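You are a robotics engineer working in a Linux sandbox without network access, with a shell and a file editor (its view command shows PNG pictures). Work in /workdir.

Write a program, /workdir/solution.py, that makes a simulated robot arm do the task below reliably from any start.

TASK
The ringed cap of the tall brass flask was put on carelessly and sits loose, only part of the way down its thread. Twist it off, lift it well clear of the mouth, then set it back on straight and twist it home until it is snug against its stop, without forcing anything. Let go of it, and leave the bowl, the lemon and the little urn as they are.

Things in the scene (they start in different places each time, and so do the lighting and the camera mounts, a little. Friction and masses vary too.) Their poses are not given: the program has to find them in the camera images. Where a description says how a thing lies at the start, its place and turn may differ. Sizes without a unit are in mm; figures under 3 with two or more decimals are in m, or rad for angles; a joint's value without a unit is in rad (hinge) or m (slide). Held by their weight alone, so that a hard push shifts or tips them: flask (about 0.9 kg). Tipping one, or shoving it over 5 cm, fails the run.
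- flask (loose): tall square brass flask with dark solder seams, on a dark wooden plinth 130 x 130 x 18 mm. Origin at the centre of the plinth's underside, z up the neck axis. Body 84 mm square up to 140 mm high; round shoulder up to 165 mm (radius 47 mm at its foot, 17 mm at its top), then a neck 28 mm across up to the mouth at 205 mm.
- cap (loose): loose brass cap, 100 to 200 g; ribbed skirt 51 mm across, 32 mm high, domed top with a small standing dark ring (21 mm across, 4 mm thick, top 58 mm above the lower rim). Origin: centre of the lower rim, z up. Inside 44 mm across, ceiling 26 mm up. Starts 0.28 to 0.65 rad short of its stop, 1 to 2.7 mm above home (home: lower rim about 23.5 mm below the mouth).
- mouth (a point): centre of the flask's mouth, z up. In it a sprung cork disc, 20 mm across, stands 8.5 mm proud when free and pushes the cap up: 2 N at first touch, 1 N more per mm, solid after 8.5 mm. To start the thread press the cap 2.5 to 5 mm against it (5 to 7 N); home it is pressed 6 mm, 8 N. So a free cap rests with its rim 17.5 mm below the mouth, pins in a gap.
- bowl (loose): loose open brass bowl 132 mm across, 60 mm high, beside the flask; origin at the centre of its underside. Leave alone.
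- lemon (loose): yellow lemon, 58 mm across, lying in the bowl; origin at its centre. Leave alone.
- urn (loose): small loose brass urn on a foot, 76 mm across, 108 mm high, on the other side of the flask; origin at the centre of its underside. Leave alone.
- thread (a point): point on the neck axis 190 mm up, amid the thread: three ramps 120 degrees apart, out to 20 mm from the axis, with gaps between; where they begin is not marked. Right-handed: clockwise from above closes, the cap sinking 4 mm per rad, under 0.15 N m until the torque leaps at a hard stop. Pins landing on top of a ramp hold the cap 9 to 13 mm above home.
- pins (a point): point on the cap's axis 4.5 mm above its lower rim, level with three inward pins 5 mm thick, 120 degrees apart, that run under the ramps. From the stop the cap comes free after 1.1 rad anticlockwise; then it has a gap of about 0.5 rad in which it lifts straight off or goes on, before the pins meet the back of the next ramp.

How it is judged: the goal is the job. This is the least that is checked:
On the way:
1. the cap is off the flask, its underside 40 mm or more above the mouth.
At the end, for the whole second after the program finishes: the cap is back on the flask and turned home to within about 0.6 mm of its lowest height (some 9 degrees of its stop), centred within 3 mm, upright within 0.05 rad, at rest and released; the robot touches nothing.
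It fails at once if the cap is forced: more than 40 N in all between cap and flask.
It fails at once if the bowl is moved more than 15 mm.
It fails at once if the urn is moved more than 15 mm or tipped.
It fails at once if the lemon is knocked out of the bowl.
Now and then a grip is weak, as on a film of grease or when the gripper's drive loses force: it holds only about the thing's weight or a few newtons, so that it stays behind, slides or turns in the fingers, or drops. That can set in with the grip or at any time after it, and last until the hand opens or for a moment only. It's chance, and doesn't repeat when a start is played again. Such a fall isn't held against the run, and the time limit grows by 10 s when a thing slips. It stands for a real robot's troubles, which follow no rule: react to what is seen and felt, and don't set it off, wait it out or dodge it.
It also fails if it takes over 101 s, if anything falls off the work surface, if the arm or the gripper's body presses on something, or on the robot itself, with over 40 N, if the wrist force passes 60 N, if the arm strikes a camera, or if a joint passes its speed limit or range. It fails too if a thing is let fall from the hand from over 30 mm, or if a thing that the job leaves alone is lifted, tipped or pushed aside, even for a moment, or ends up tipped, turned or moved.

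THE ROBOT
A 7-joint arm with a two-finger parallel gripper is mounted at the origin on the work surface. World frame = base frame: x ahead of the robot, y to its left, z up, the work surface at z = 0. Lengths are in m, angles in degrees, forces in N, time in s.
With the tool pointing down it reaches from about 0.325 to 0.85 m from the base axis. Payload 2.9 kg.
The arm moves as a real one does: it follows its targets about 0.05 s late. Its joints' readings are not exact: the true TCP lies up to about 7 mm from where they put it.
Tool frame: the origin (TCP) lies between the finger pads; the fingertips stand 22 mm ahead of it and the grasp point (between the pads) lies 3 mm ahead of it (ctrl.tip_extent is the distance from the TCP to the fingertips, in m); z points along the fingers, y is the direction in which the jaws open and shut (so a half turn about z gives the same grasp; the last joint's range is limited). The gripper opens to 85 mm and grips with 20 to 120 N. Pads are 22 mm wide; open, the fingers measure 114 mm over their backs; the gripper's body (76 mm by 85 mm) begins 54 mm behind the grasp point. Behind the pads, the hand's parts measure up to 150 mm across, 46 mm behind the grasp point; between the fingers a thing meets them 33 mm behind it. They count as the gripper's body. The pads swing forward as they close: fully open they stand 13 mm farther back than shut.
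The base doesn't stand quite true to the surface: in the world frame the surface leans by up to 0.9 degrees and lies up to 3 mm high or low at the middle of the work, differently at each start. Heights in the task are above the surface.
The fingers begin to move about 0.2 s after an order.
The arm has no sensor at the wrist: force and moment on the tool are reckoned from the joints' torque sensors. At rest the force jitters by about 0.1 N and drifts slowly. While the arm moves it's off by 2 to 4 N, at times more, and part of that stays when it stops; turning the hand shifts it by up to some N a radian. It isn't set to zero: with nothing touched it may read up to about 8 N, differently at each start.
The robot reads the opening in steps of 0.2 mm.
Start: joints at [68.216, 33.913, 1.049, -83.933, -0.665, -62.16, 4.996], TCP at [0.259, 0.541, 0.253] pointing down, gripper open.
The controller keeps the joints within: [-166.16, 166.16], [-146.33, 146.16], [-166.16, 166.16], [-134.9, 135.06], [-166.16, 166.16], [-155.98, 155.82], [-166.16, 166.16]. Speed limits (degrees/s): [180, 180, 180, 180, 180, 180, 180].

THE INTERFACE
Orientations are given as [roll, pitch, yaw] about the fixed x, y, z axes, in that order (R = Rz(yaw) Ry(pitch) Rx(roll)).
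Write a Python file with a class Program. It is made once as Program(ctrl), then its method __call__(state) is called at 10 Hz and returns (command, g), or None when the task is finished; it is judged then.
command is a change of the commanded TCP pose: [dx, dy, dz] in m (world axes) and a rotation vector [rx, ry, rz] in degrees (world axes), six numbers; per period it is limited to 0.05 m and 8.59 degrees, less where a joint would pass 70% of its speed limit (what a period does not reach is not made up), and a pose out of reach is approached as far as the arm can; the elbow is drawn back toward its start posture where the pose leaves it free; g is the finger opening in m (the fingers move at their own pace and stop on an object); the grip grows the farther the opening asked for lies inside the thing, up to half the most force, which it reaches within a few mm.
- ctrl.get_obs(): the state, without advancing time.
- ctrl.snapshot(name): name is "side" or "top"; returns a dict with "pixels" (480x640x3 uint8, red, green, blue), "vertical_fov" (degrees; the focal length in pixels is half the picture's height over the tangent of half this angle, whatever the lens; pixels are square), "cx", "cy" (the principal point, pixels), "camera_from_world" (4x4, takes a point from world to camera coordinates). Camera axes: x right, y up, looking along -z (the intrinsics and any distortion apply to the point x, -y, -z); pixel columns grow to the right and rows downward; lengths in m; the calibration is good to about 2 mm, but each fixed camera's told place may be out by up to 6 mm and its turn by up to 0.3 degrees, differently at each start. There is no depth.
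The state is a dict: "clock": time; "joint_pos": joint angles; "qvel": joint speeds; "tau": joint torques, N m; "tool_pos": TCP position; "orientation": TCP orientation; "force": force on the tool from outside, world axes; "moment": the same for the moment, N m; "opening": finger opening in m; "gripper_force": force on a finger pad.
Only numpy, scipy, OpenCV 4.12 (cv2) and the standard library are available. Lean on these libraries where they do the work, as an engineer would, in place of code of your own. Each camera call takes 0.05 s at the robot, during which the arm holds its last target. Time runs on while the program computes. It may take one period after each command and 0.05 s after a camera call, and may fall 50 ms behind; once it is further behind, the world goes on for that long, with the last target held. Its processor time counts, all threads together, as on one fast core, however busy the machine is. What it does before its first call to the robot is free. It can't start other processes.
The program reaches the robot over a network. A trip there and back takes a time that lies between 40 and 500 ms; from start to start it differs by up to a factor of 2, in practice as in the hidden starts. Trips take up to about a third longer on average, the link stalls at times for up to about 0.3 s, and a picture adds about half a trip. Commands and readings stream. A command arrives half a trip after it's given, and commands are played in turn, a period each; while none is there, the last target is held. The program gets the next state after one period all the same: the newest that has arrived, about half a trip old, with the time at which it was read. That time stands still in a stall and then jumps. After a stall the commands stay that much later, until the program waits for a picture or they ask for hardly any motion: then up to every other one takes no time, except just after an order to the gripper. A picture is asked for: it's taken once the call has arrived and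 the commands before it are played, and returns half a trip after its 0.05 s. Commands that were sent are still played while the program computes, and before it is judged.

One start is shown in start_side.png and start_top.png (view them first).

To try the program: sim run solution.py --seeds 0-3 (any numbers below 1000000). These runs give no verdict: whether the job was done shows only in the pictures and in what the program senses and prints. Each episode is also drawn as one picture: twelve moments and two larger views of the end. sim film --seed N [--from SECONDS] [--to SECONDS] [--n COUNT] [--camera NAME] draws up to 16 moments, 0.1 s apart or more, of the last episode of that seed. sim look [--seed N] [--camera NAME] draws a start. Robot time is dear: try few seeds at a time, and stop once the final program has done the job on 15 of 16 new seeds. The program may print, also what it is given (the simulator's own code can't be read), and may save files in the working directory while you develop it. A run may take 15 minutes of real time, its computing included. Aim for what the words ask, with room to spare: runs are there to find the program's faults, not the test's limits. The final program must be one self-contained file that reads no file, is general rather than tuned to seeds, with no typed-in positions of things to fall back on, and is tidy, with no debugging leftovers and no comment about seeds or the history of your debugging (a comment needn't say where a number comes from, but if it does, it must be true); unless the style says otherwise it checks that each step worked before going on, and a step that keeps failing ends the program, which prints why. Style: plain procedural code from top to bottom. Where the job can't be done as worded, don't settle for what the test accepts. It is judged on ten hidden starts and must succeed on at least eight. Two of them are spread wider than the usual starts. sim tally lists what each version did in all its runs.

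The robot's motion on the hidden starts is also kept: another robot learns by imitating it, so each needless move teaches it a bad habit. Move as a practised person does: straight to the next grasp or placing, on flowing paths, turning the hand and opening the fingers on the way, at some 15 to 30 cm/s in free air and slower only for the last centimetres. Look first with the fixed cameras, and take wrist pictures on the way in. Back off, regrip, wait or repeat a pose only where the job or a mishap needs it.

View /workdir/start_side.png

View /workdir/start_top.png

```bash
cd /workdir; ls -la; sim --help; sim run --help; sim look --help; sim film --help; nproc; python3 -c "import matplotlib, PIL"
```

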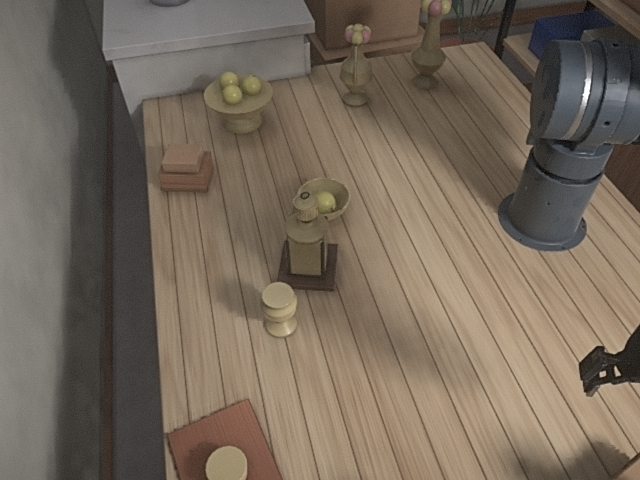

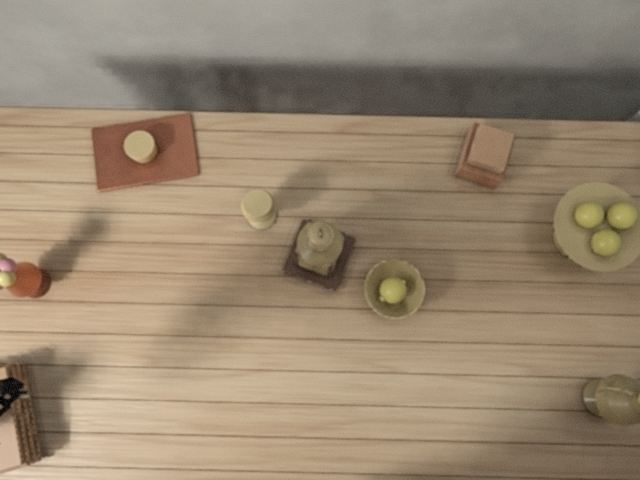

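```text
total 800
drwxr-xr-x  3 agent agent   4096 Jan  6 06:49 .
drwxr-xr-x 23 root  root    4096 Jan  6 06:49 ..
drwxr-xr-x  2 agent agent   4096 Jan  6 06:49 pics
-rw-r--r--  1 agent agent 428522 Jan  1  1970 start_side.png
-rw-r--r--  1 agent agent 375603 Jan  1  1970 start_top.png
usage: sim [-h] {run,look,film,tally} ...

positional arguments:
  {run,look,film,tally}

options:
  -h, --help            show this help message and exit
usage: sim run [-h] [--seeds SEEDS] [--film] program

positional arguments:
  program

options:
  -h, --help     show this help message and exit
  --seeds SEEDS
  --film
usage: sim look [-h] [--seed SEED] [--camera CAMERA]

options:
  -h, --help       show this help message and exit
  --seed SEED
  --camera CAMERA
usage: sim film [-h] [--seed SEED] [--from START] [--to STOP] [--n N]
                [--camera CAMERA]

options:
  -h, --help       show this help message and exit
  --seed SEED
  --from START
  --to STOP
  --n N
  --camera CAMERA
4
Traceback (most recent call last):
  File "<string>", line 1, in <module>
    import matplotlib, PIL
ModuleNotFoundError: No module named 'matplotlib'
```

```bash
cd /workdir; ls pics; sim look --seed 1; sim look --seed 2 --camera top; ls pics; mkdir -p data; cat > probe.py <<'E'
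import numpy as np, pickle, os, time
class Program:
    def __init__(s, ctrl):
        s.c=ctrl
        print([a for a in dir(ctrl) if not a.startswith('_')], ctrl.tip_extent)
    def __call__(s, st):
        d={'st':st}
        for n in ('side','top'):
            d[n]=s.c.snapshot(n)
            print(n,{k:v for k,v in d[n].items() if k!='pixels'})
        print(st, s.c.get_obs()['clock'])
        pickle.dump(d,open('/workdir/data/p%d.pkl'%len(os.listdir('/workdir/data')),'wb'))
        return None
E
sim run probe.py --seeds 0; ls data
```

```text
picture: /workdir/pics/look_1.png
picture: /workdir/pics/look_2.png
look_1.png
look_2.png
seed 0: ran (1.92 s)
  peaks (forces smoothed over 0.04 s; joint_speed as a share of its limit): {'wrist_N': 0.66, 'joint_speed': 0.0}
  printed:
    ['PlanningError', 'get_obs', 'snapshot', 'tip_extent'] 0.022
    side {'vertical_fov': 47.49640813940089, 'cx': 325.2012539560978, 'cy': 238.29323531977636, 'camera_from_world': array([[-0.97468518,  0.22288714,  0.01761044,  0.56037365],
           [-0.15545506, -0.73219775,  0.663114  ,  0.00722287],
           [ 0.16069391,  0.64358975,  0.74831123, -1.34570965],
           [ 0.        ,  0.        ,  0.        ,  1.        ]])}
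    top {'vertical_fov': 46.61525764794901, 'cx': 313.2847957144473, 'cy': 245.59666603601974, 'camera_from_world': array([[-0.00729444, -0.99995169, -0.00658809,  0.0165808 ],
           [ 0.98255348, -0.00839159,  0.18579083, -0.59557324],
           [-0.18583714, -0.00511791,  0.98256723, -1.17263555],
           [ 0.        ,  0.        ,  0.        ,  1.        ]])}
    {'clock': 0.0, 'joint_pos': array([ 68.21397925,  34.50193554,   1.14727971, -84.30968825,
            -0.600277  , -62.15888234,   4.99633717]), 'qvel': array([-0.60023896, -0.18931652, -0.50278758,  0.153834  , -0.14467804,
            0.04607624,  0.00705936]), 'tau': array([  0.15729776, -83.68943626,  -7.02543313,  22.23685752,
            -1.52181171,  -0.84147547,  -0.12094893]), 'tool_pos': array([0.2564562 , 0.53744254, 0.24476983]), 'orientation': array([-179.96053164,    0.97031524,   64.45306002]), 'force': array([ 1.64508336,  1.83182324, -2.98346038]), 'moment': array([ 0.21927891, -0.39521974, -0.12251044]), 'gripper_force': 0.0, 'opening': 0.08536} 0.525
1 run
p0.pkl
```

View /workdir/pics/look_1.png

View /workdir/pics/look_2.png

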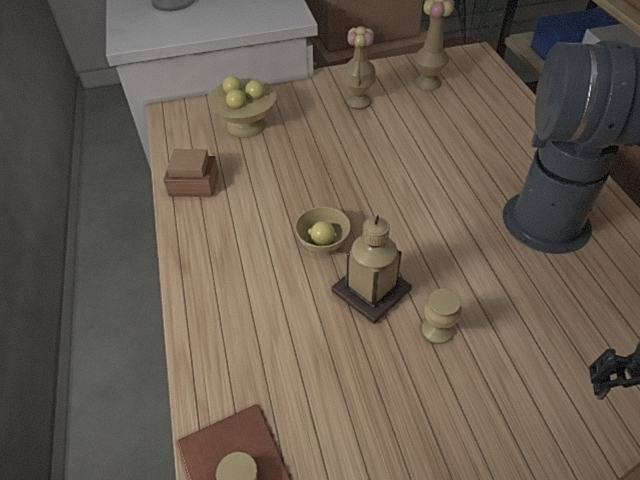

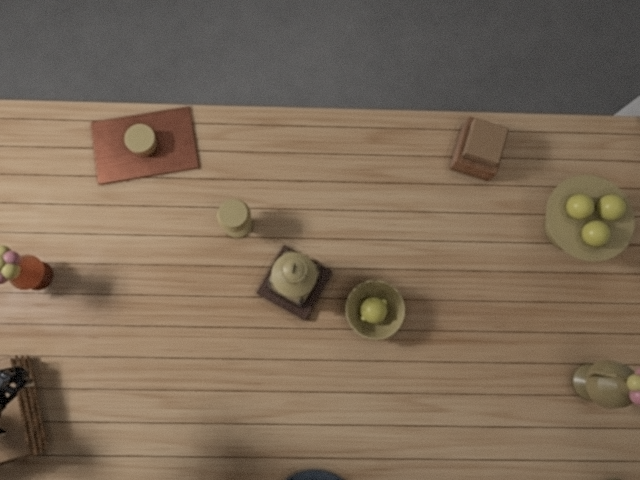

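```bash
cd /workdir; cat > probe.py <<'E'
import numpy as np, pickle, os, time
from scipy.spatial.transform import Rotation as Ro
POSES=[(0.6,0.2,0.31,64),(0.6,0.1,0.31,64),(0.6,0.1,0.31,0),(0.6,0.0,0.31,70)]
class Program:
    def __init__(s, ctrl):
        s.c=ctrl; s.g=s.run(); next(s.g)
    def __call__(s, st):
        try: return s.g.send(st)
        except StopIteration: return None
    def run(s):
        st=yield
        shots=[];log=[]
        def shot():
            d={n:s.c.snapshot(n) for n in ('side','top')}; d['st']=s.c.get_obs(); shots.append(d)
        shot()
        p=st['tool_pos'].copy(); R=Ro.from_euler('xyz',st['orientation'],degrees=True)
        for x,y,z,yaw in POSES:
            dp=np.array([x,y,z])-p; R1=Ro.from_euler('xyz',[180,0,yaw],degrees=True); dr=(R1*R.inv()).as_rotvec(degrees=True)
            n=int(max(8,np.linalg.norm(dp)/0.02,np.linalg.norm(dr)/5))
            u=np.linspace(0,1,n+1); w=np.diff(3*u*u-2*u**3)
            for k in list(w)+[0]*5:
                st=yield np.r_[dp*k,dr*k],0.085
                log.append(st)
            p=p+dp;R=R1
            shot(); print(shots[-1]['st']['clock'],shots[-1]['st']['tool_pos'],shots[-1]['st']['orientation'],shots[-1]['st']['joint_pos'])
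        pickle.dump((shots,log),open('/workdir/data/q%d.pkl'%len(os.listdir('/workdir/data')),'wb'))
E
sim run probe.py --seeds 1; python3 -c "
import pickle,cv2,numpy as np
s,l=pickle.load(open('data/q1.pkl','rb'))
cv2.imwrite('v.png',np.vstack([np.hstack([d['side']['pixels'],d['top']['pixels']]) for d in s[1:]])[:,:,::-1])
np.set_printoptions(precision=3,suppress=True,linewidth=200)
for x in l: print(round(x['clock'],2),x['tool_pos']*1000,x['orientation'][2].round(1),x['force'],x['moment'],x['tau'][6].round(3))
"
```

View /workdir/v.png

```text
seed 1: ran (13.79 s)
  peaks (forces smoothed over 0.04 s; joint_speed as a share of its limit): {'wrist_N': 2.61, 'joint_speed': 0.44}
  printed:
    4.6333 [0.60321001 0.20284488 0.31169848] [179.93072979  -0.39092671  63.94727284] [ 21.58455712  34.83710382   1.95155981 -72.3952051   -0.95643885
     -72.44419785 -40.47871341]
    6.875 [0.60237349 0.10249422 0.31283178] [179.9106757   -0.42895331  63.9143052 ] [ 13.28656872  32.05188243   1.01094674 -77.187865    -0.28303469
     -70.41924811 -49.67881391]
    9.525 [0.60332768 0.10313044 0.3132872 ] [ 1.79986778e+02 -4.67178826e-01 -4.50803276e-02] [ 18.31501867  34.74725148  -7.25659863 -74.07147623   4.2472233
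     -70.99074449  11.03311825]
    12.3333 [0.6022707  0.00237476 0.31237072] [179.9329847   -0.36649006  69.94607954] [  0.55875982  29.63296551   6.27434284 -80.80341984  -2.98687155
     -69.51534688 -62.8940582 ]
seed 1 drawn, picture: /workdir/pics/film_2_1.png
1 run
0.85 [256.841 538.709 250.92 ] 64.5 [-0.058 -2.046 -1.032] [-0.12   0.064 -0.112] -0.114
0.99 [256.86  538.696 250.92 ] 64.5 [-0.116 -1.761 -1.052] [-0.105  0.05  -0.093] -0.089
1.1 [256.871 538.692 250.923] 64.5 [-0.115 -2.032 -0.928] [-0.106  0.05  -0.108] -0.301
1.17 [256.851 538.693 250.936] 64.5 [ 0.03  -1.733 -0.88 ] [-0.085  0.036 -0.107] -1.066
1.31 [261.597 537.087 254.067] 64.8 [-0.431 -0.787  0.109] [-0.021  0.032 -0.035] -0.981
1.39 [268.41  531.752 256.176] 64.9 [-0.789 -1.269  0.224] [ 0.019  0.063 -0.116] -1.012
1.47 [276.871 522.628 257.228] 64.7 [ 0.148 -1.676 -1.321] [-0.099  0.077 -0.129] -1.039
1.6 [294.344 505.744 259.864] 64.5 [ 0.288 -1.655 -1.264] [-0.102  0.054 -0.154] -1.097
1.68 [306.527 493.717 262.152] 64.4 [-0.539 -1.697 -1.487] [-0.122  0.116 -0.1  ] -1.036
1.79 [324.211 476.324 265.393] 64.4 [-1.317 -0.625 -1.128] [-0.082  0.111  0.001] -0.952
1.91 [345.672 455.957 269.215] 64.4 [ 0.159 -2.241 -0.037] [-0.064  0.015 -0.147] -1.131
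2.0 [364.093 439.268 272.419] 64.3 [ 0.262 -1.498 -0.081] [-0.036  0.008 -0.116] -1.095
2.08 [381.849 423.621 275.378] 64.3 [-0.215 -0.49  -1.536] [-0.113  0.112 -0.033] -1.004
2.2 [405.873 398.617 278.081] 64.3 [ 1.139 -1.763 -1.154] [-0.107  0.035 -0.171] -1.155
2.3 [424.648 374.63  279.474] 64.2 [-0.661 -1.764 -1.161] [-0.115  0.094 -0.051] -0.657
2.39 [440.665 358.811 282.923] 64.2 [-0.607 -0.387 -1.273] [-0.029  0.162 -0.118] -1.116
2.47 [456.795 343.5   287.287] 64.2 [-0.677 -2.631 -1.46 ] [-0.152  0.108 -0.103] -1.078
2.6 [485.766 315.004 296.677] 64.0 [-0.489 -0.959 -1.172] [-0.109  0.131 -0.072] -1.031
2.71 [508.084 291.418 301.699] 63.6 [ 0.053 -1.065 -0.672] [-0.098  0.056 -0.028] -0.958
2.79 [523.522 275.278 304.204] 63.5 [ 0.027 -1.195 -1.276] [-0.168  0.097 -0.027] -0.954
2.9 [541.631 257.567 306.739] 63.4 [-1.04  -1.395 -1.496] [-0.144  0.116  0.002] -0.912
3.0 [557.129 242.261 309.207] 63.3 [-0.135 -2.598 -1.485] [-0.192  0.093 -0.121] -1.027
3.11 [572.229 227.131 311.759] 63.3 [ 0.284 -2.515 -1.748] [-0.191  0.102 -0.116] -0.994
3.2 [582.811 216.489 313.581] 63.3 [ 0.228 -2.911 -0.387] [-0.136  0.03  -0.131] -0.999
3.29 [591.78  209.381 314.384] 63.5 [-0.058 -2.776 -0.337] [-0.14   0.036 -0.109] -0.959
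3.4 [598.861 204.252 313.046] 63.7 [-0.409 -2.748 -0.324] [-0.111  0.024 -0.088] -0.929
3.5 [601.612 201.856 311.973] 63.7 [ 0.824 -2.014 -1.819] [-0.19   0.07  -0.124] -0.943
3.61 [602.215 202.263 312.183] 63.9 [ 1.136 -1.146 -1.457] [-0.144  0.07  -0.122] -0.809
3.69 [602.215 202.959 312.08 ] 64.0 [ 0.509 -1.341 -1.976] [-0.151  0.109 -0.118] -0.425
4.74 [603.211 202.833 311.696] 63.9 [-0.502 -1.054 -2.091] [-0.165  0.147 -0.02 ] 0.794
4.83 [603.209 202.84  311.695] 63.9 [-0.556 -0.991 -1.947] [-0.149  0.131 -0.019] 0.796
4.94 [603.174 202.826 311.668] 63.9 [ 0.274 -0.927 -1.474] [-0.125  0.074 -0.052] 0.316
5.03 [601.918 199.292 311.527] 63.8 [ 0.076 -1.301 -0.443] [-0.034  0.025 -0.1  ] -0.823
5.14 [600.709 192.722 312.071] 64.2 [ 1.021  1.05  -0.049] [ 0.119 -0.002 -0.121] -1.018
5.22 [599.465 181.534 312.112] 64.3 [ 0.925 -0.36  -0.874] [-0.057  0.03  -0.094] -0.991
5.33 [600.947 159.752 312.708] 64.3 [ 0.065 -1.477 -0.915] [-0.085  0.033 -0.084] -0.986
5.43 [601.473 139.308 313.357] 64.0 [-0.587 -3.143 -1.142] [-0.166  0.086 -0.111] -1.016
5.53 [601.587 121.97  313.443] 64.0 [ 1.092 -1.371 -0.932] [-0.132  0.047 -0.109] -0.999
5.63 [602.009 108.557 313.218] 63.8 [-0.198 -3.091 -0.366] [-0.157  0.042 -0.102] -0.975
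5.75 [602.216 102.027 312.897] 63.8 [ 0.362 -2.638 -0.101] [-0.118  0.006 -0.137] -0.971
5.84 [602.201 101.086 312.484] 63.9 [-0.007 -2.738 -0.557] [-0.133  0.038 -0.114] -0.912
5.94 [602.114 101.799 312.379] 63.9 [-0.633 -1.279 -0.522] [-0.044  0.064 -0.077] -0.66
6.96 [602.362 102.547 312.815] 63.9 [ 0.36  -0.942 -0.995] [-0.092  0.062 -0.078] 0.676
7.08 [602.37  102.493 312.832] 63.9 [ 0.523 -1.417 -1.002] [-0.117  0.059 -0.114] 0.646
7.17 [602.357 102.549 312.81 ] 63.9 [ 0.219 -1.474 -1.013] [-0.11   0.063 -0.094] 0.964
7.28 [602.365 102.509 312.826] 62.9 [ 0.039 -2.197 -0.752] [-0.109  0.056 -0.117] 0.967
7.38 [602.137 100.907 313.011] 59.8 [-0.268 -2.729 -1.113] [-0.104  0.07  -0.176] 1.081
7.48 [600.699  97.466 314.426] 54.7 [-0.823 -1.993  0.033] [-0.088  0.065 -0.068] 1.209
7.58 [600.393  97.498 314.941] 48.9 [-0.984 -2.58  -0.237] [-0.072  0.056 -0.146] 0.591
7.68 [600.895  97.652 314.778] 41.6 [-1.136 -2.996 -0.397] [-0.093  0.085 -0.185] 0.177
7.78 [601.16   97.712 314.207] 36.9 [-1.688 -3.021 -0.527] [-0.11   0.083 -0.153] 1.086
7.87 [601.544  98.105 314.485] 29.8 [-1.989 -3.086 -1.405] [-0.102  0.202 -0.239] 0.97
7.99 [602.4    97.952 314.262] 20.1 [-2.844 -3.125  0.077] [-0.084  0.087 -0.251] 0.931
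8.08 [602.912  98.251 314.024] 13.7 [-4.234 -2.544 -0.566] [-0.059  0.175 -0.236] 0.898
8.18 [603.435  98.358 313.848] 7.7 [-4.589 -3.178 -0.479] [-0.077  0.166 -0.331] 0.736
8.28 [603.806  98.446 313.736] 3.2 [-5.806 -3.33  -0.155] [-0.088  0.175 -0.396] 0.579
8.38 [603.907  98.537 313.64 ] 0.8 [-5.506 -2.883 -0.265] [-0.054  0.163 -0.383] 0.48
8.47 [603.673  98.289 313.766] -0.2 [-5.301 -2.288 -0.726] [-0.043  0.189 -0.314] 0.502
8.59 [602.07   99.448 313.392] -0.3 [-5.337 -3.173 -0.326] [-0.113  0.189 -0.326] 0.507
9.63 [602.429 102.453 312.707] -0.0 [-5.098 -2.438 -0.404] [-0.068  0.161 -0.307] 0.452
9.72 [602.234 102.264 312.599] -0.0 [-4.579 -2.186 -0.182] [-0.063  0.14  -0.274] 0.481
9.85 [602.214 102.28  312.555] -0.0 [-5.103 -2.316 -0.146] [-0.069  0.148 -0.303] -0.314
9.95 [601.696 100.166 312.168] 0.9 [-4.882 -3.182 -1.417] [-0.07   0.239 -0.346] -1.517
10.05 [600.693  96.646 312.014] 3.6 [-3.538 -2.008 -0.317] [-0.04   0.137 -0.262] -1.479
10.13 [599.888  91.454 312.301] 7.0 [-3.411 -2.702 -0.242] [-0.062  0.119 -0.272] -0.79
10.23 [599.334  86.661 313.138] 10.2 [-4.378 -1.534 -0.861] [ 0.029  0.235 -0.255] -1.429
10.34 [597.917  77.515 312.281] 16.6 [-3.041 -3.365 -1.04 ] [-0.103  0.149 -0.254] -1.442
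10.44 [597.741  67.58  312.664] 23.3 [-2.366 -2.193 -0.125] [-0.053  0.079 -0.176] -1.398
10.54 [597.905  56.855 312.961] 30.6 [-2.962 -3.05  -2.447] [-0.128  0.269 -0.174] -1.411
10.65 [597.842  45.131 313.125] 38.6 [-1.662 -2.186 -0.952] [-0.091  0.118 -0.107] -1.339
10.73 [597.804  36.233 313.177] 44.7 [-0.728 -2.556 -0.872] [-0.1    0.07  -0.149] -1.364
10.86 [597.758  23.755 313.255] 53.2 [ 0.178 -1.353 -0.244] [-0.065  0.02  -0.097] -1.274
10.94 [597.719  16.341 313.291] 58.2 [-0.138 -2.041 -1.359] [-0.163  0.108 -0.112] -1.23
11.05 [597.669   8.317 313.313] 63.6 [ 0.54  -1.88  -0.649] [-0.113  0.027 -0.132] -1.18
11.15 [597.639   2.943 313.322] 67.2 [ 0.974 -2.993 -0.988] [-0.158  0.03  -0.203] -1.163
11.26 [597.673  -0.106 313.316] 69.2 [-0.045 -2.76  -1.251] [-0.195  0.109 -0.137] -1.0
11.35 [599.579   0.437 313.3  ] 69.8 [ 1.245 -1.324 -1.311] [-0.103  0.028 -0.146] -0.95
11.43 [600.321   0.393 313.341] 69.9 [ 1.166 -1.969 -0.666] [-0.106  0.012 -0.17 ] -0.984
```

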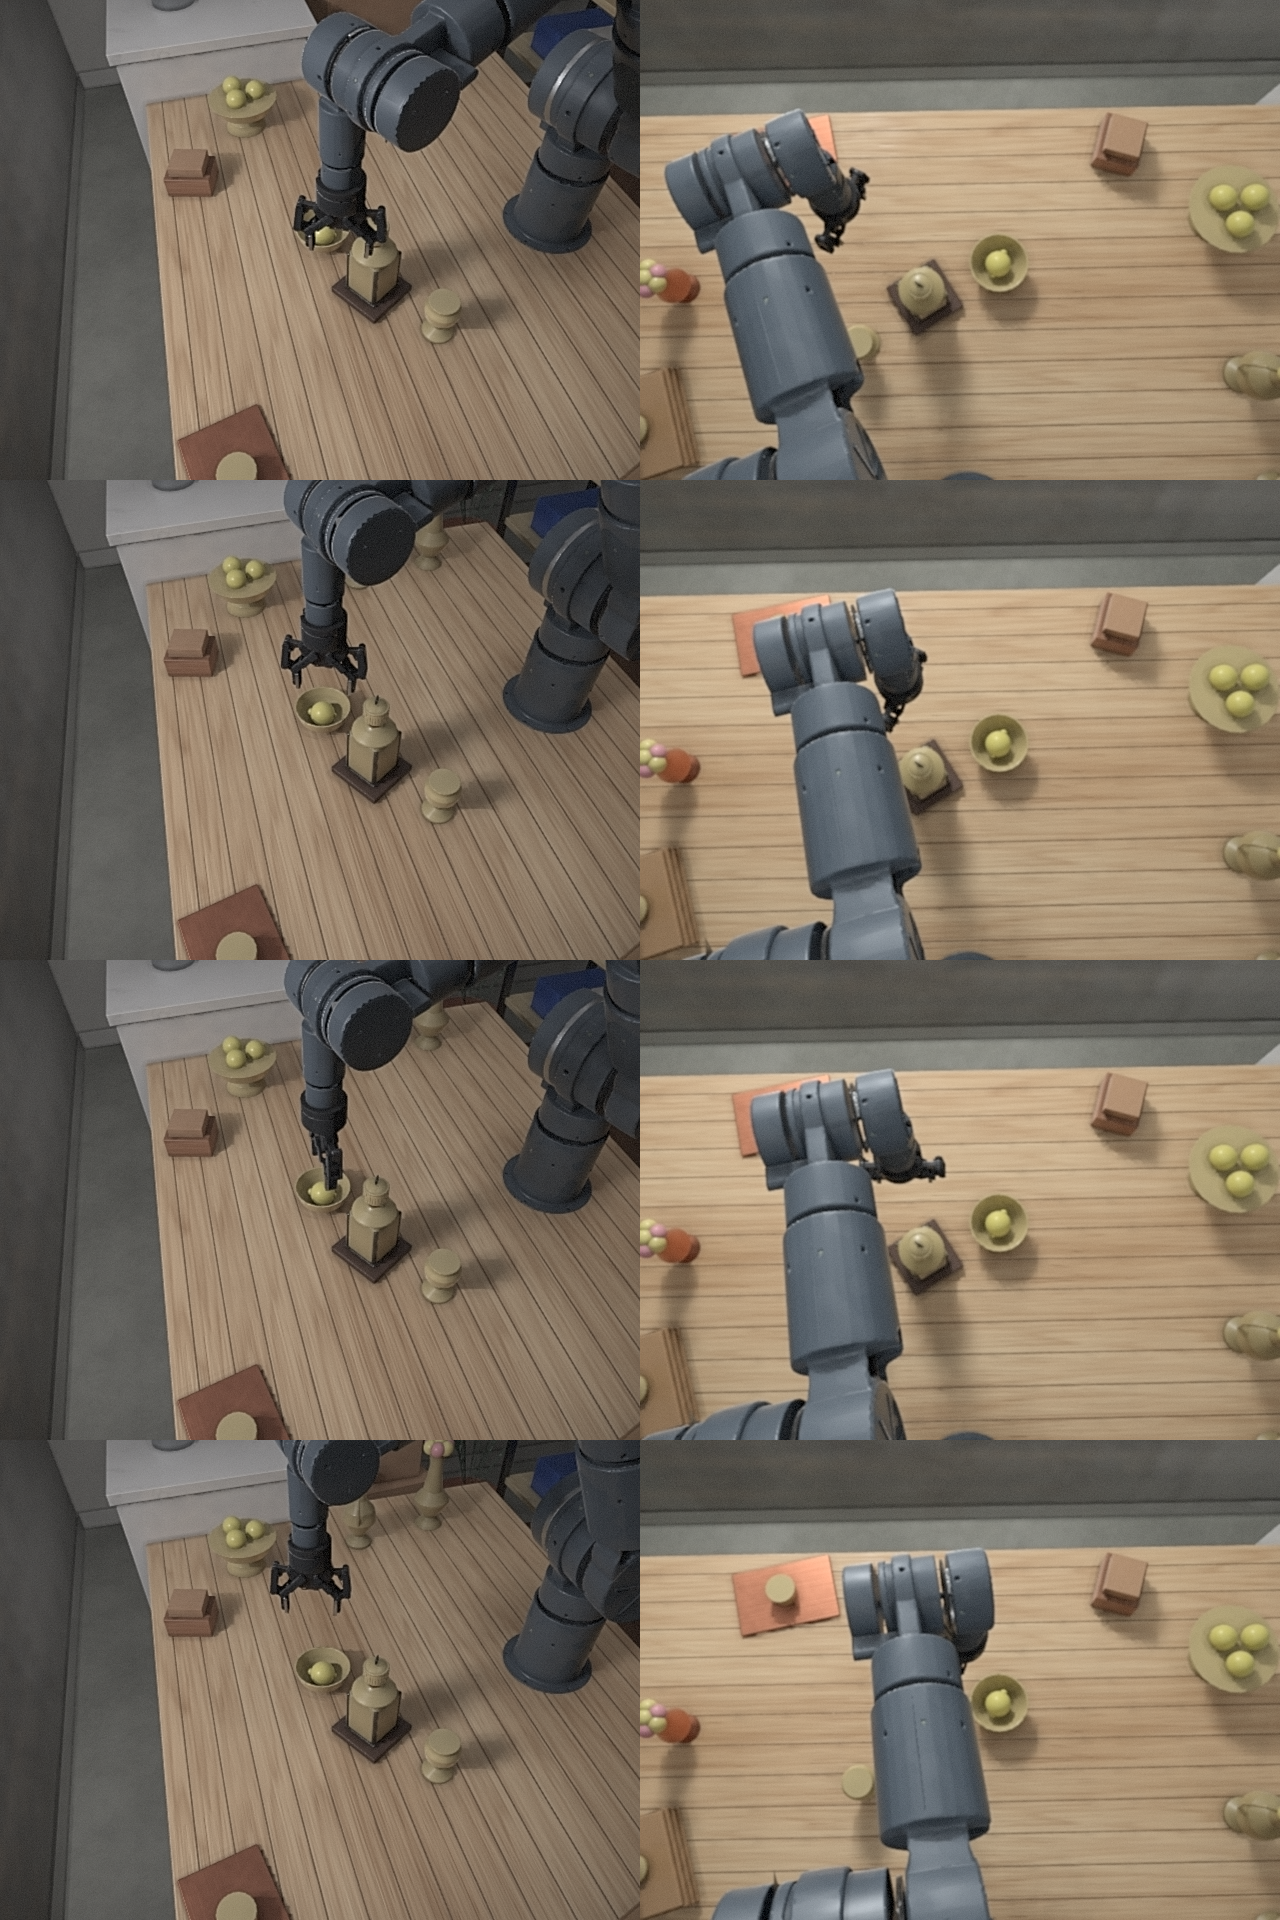

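```bash
cd /workdir; python3 -c "
import pickle,cv2,numpy as np
s,l=pickle.load(open('data/q1.pkl','rb'))
d0=pickle.load(open('data/p0.pkl','rb'))
def cr(im,x,y,r=60): return cv2.resize(im[y-r:y+r,x-r:x+r],(600,600),interpolation=cv2.INTER_CUBIC)
a=np.hstack([cr(s[0]['side']['pixels'],373,265),cr(s[0]['top']['pixels'],285,295,45),cr(d0['side']['pixels'],308,240)])
b=np.hstack([cr(s[4]['side']['pixels'],312,125),cr(s[1]['top']['pixels'],200,210),cr(s[3]['side']['pixels'],325,180)])
b=(255*(b/255.)**.6).astype('uint8')
cv2.imwrite('v.png',np.vstack([a,b])[:,:,::-1])
np.set_printoptions(precision=2,suppress=True,linewidth=200)
print(s[0]['st'])
for x in l[40:62]: print(round(x['clock'],2),x['joint_pos'],x['tau'])
"
```

View /workdir/v.png

```text
{'clock': 0.8, 'joint_pos': array([ 68.23,  33.91,   1.14, -84.3 ,  -0.6 , -62.16,   5.  ]), 'qvel': array([ 0.04, -0.02,  0.06,  0.05, -0.02, -0.01,  0.  ]), 'tau': array([  -0.95, -126.39,   -6.48,   24.07,   -1.91,    0.54,   -0.12]), 'tool_pos': array([0.26, 0.54, 0.25]), 'orientation': array([-179.92,    0.38,   64.46]), 'force': array([-0.06, -2.15, -1.28]), 'moment': array([-0.13,  0.07, -0.11]), 'gripper_force': 0.0, 'opening': 0.08536}
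5.84 [ 13.44  32.2    0.63 -77.07  -0.17 -70.49 -49.83] [ -19.78 -123.63  -10.88   10.1     3.72    7.     -0.91]
5.94 [ 13.48  32.19   0.66 -77.08  -0.16 -70.47 -49.83] [ -21.23 -126.51   -4.19    9.38    2.85    7.23   -0.66]
6.96 [ 13.29  32.05   1.01 -77.19  -0.28 -70.42 -49.68] [ -22.75 -109.96    8.3     9.44   -7.58    7.14    0.68]
7.08 [ 13.29  32.05   1.01 -77.19  -0.28 -70.42 -49.68] [ -22.51 -107.55    8.64    9.49   -7.88    7.17    0.65]
7.17 [ 13.29  32.05   1.01 -77.19  -0.28 -70.42 -49.62] [ -16.85 -102.32    5.08   10.64   -7.66    7.25    0.96]
7.28 [ 13.29  32.05   1.01 -77.19  -0.28 -70.42 -48.61] [  0.78 -89.36 -10.35  15.31  -5.18   7.23   0.97]
7.38 [ 13.36  32.07   0.77 -77.19  -0.28 -70.42 -45.67] [ 32.56 -52.74 -28.    30.71   3.48   6.93   1.08]
7.48 [ 13.8   32.05  -0.21 -77.18   0.03 -70.42 -41.08] [ 31.55 -20.34 -22.95  47.25   4.94   6.16   1.21]
7.58 [ 14.46  32.28  -1.31 -76.88   0.66 -70.42 -35.76] [ 21.86 -29.64 -17.99  42.63   4.     5.42   0.59]
7.68 [ 15.26  32.71  -2.63 -76.39   1.4  -70.42 -29.03] [ 17.72 -40.27 -15.83  41.45   3.79   4.19   0.18]
7.78 [ 15.77  33.04  -3.48 -76.09   1.87 -70.42 -24.63] [ 33.88 -27.38 -30.89  46.2    5.65   3.27   1.09]
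7.87 [ 16.53  33.41  -4.73 -75.65   2.62 -70.42 -18.07] [ 26.78 -32.69 -22.86  44.67   4.39   1.79   0.97]
7.99 [ 17.5   34.01  -6.42 -75.03   3.58 -70.42  -9.09] [ 26.56 -36.57 -22.44  43.78   4.56  -0.54   0.93]
8.08 [ 18.11  34.39  -7.46 -74.65   4.2  -70.42  -3.06] [ 24.25 -39.3  -22.49  44.06   4.11  -1.89   0.9 ]
8.18 [ 18.61  34.72  -8.34 -74.32   4.73 -70.42   2.57] [ 23.78 -41.39 -21.17  43.73   4.06  -3.27   0.74]
8.28 [ 18.92  34.93  -8.87 -74.11   5.04 -70.42   6.83] [ 22.56 -43.43 -19.94  43.41   3.86  -3.93   0.58]
8.38 [ 19.    34.99  -9.   -74.06   5.12 -70.42   9.18] [ 17.23 -47.26 -14.72  42.46   3.03  -4.45   0.48]
8.47 [ 18.99  34.99  -9.01 -74.05   5.11 -70.47  10.15] [  6.33 -46.92   1.6   46.49   1.5   -6.49   0.5 ]
8.59 [ 18.97  34.98  -8.83 -74.05   5.11 -70.76  10.42] [ -9.03 -50.74  10.89  46.54  -4.    -5.27   0.51]
9.63 [ 18.31  34.74  -7.26 -74.2    4.17 -70.99  11.03] [ -22.38 -124.73    1.4    11.82   -7.27   -5.28    0.45]
9.72 [ 18.31  34.73  -7.26 -74.23   4.16 -70.99  11.03] [ -22.24 -124.69    0.81   11.17   -7.47   -5.42    0.48]
9.85 [ 18.31  34.73  -7.25 -74.23   4.16 -70.99  11.03] [ -32.95 -137.34   10.82    6.49   -8.99   -4.94   -0.31]
```

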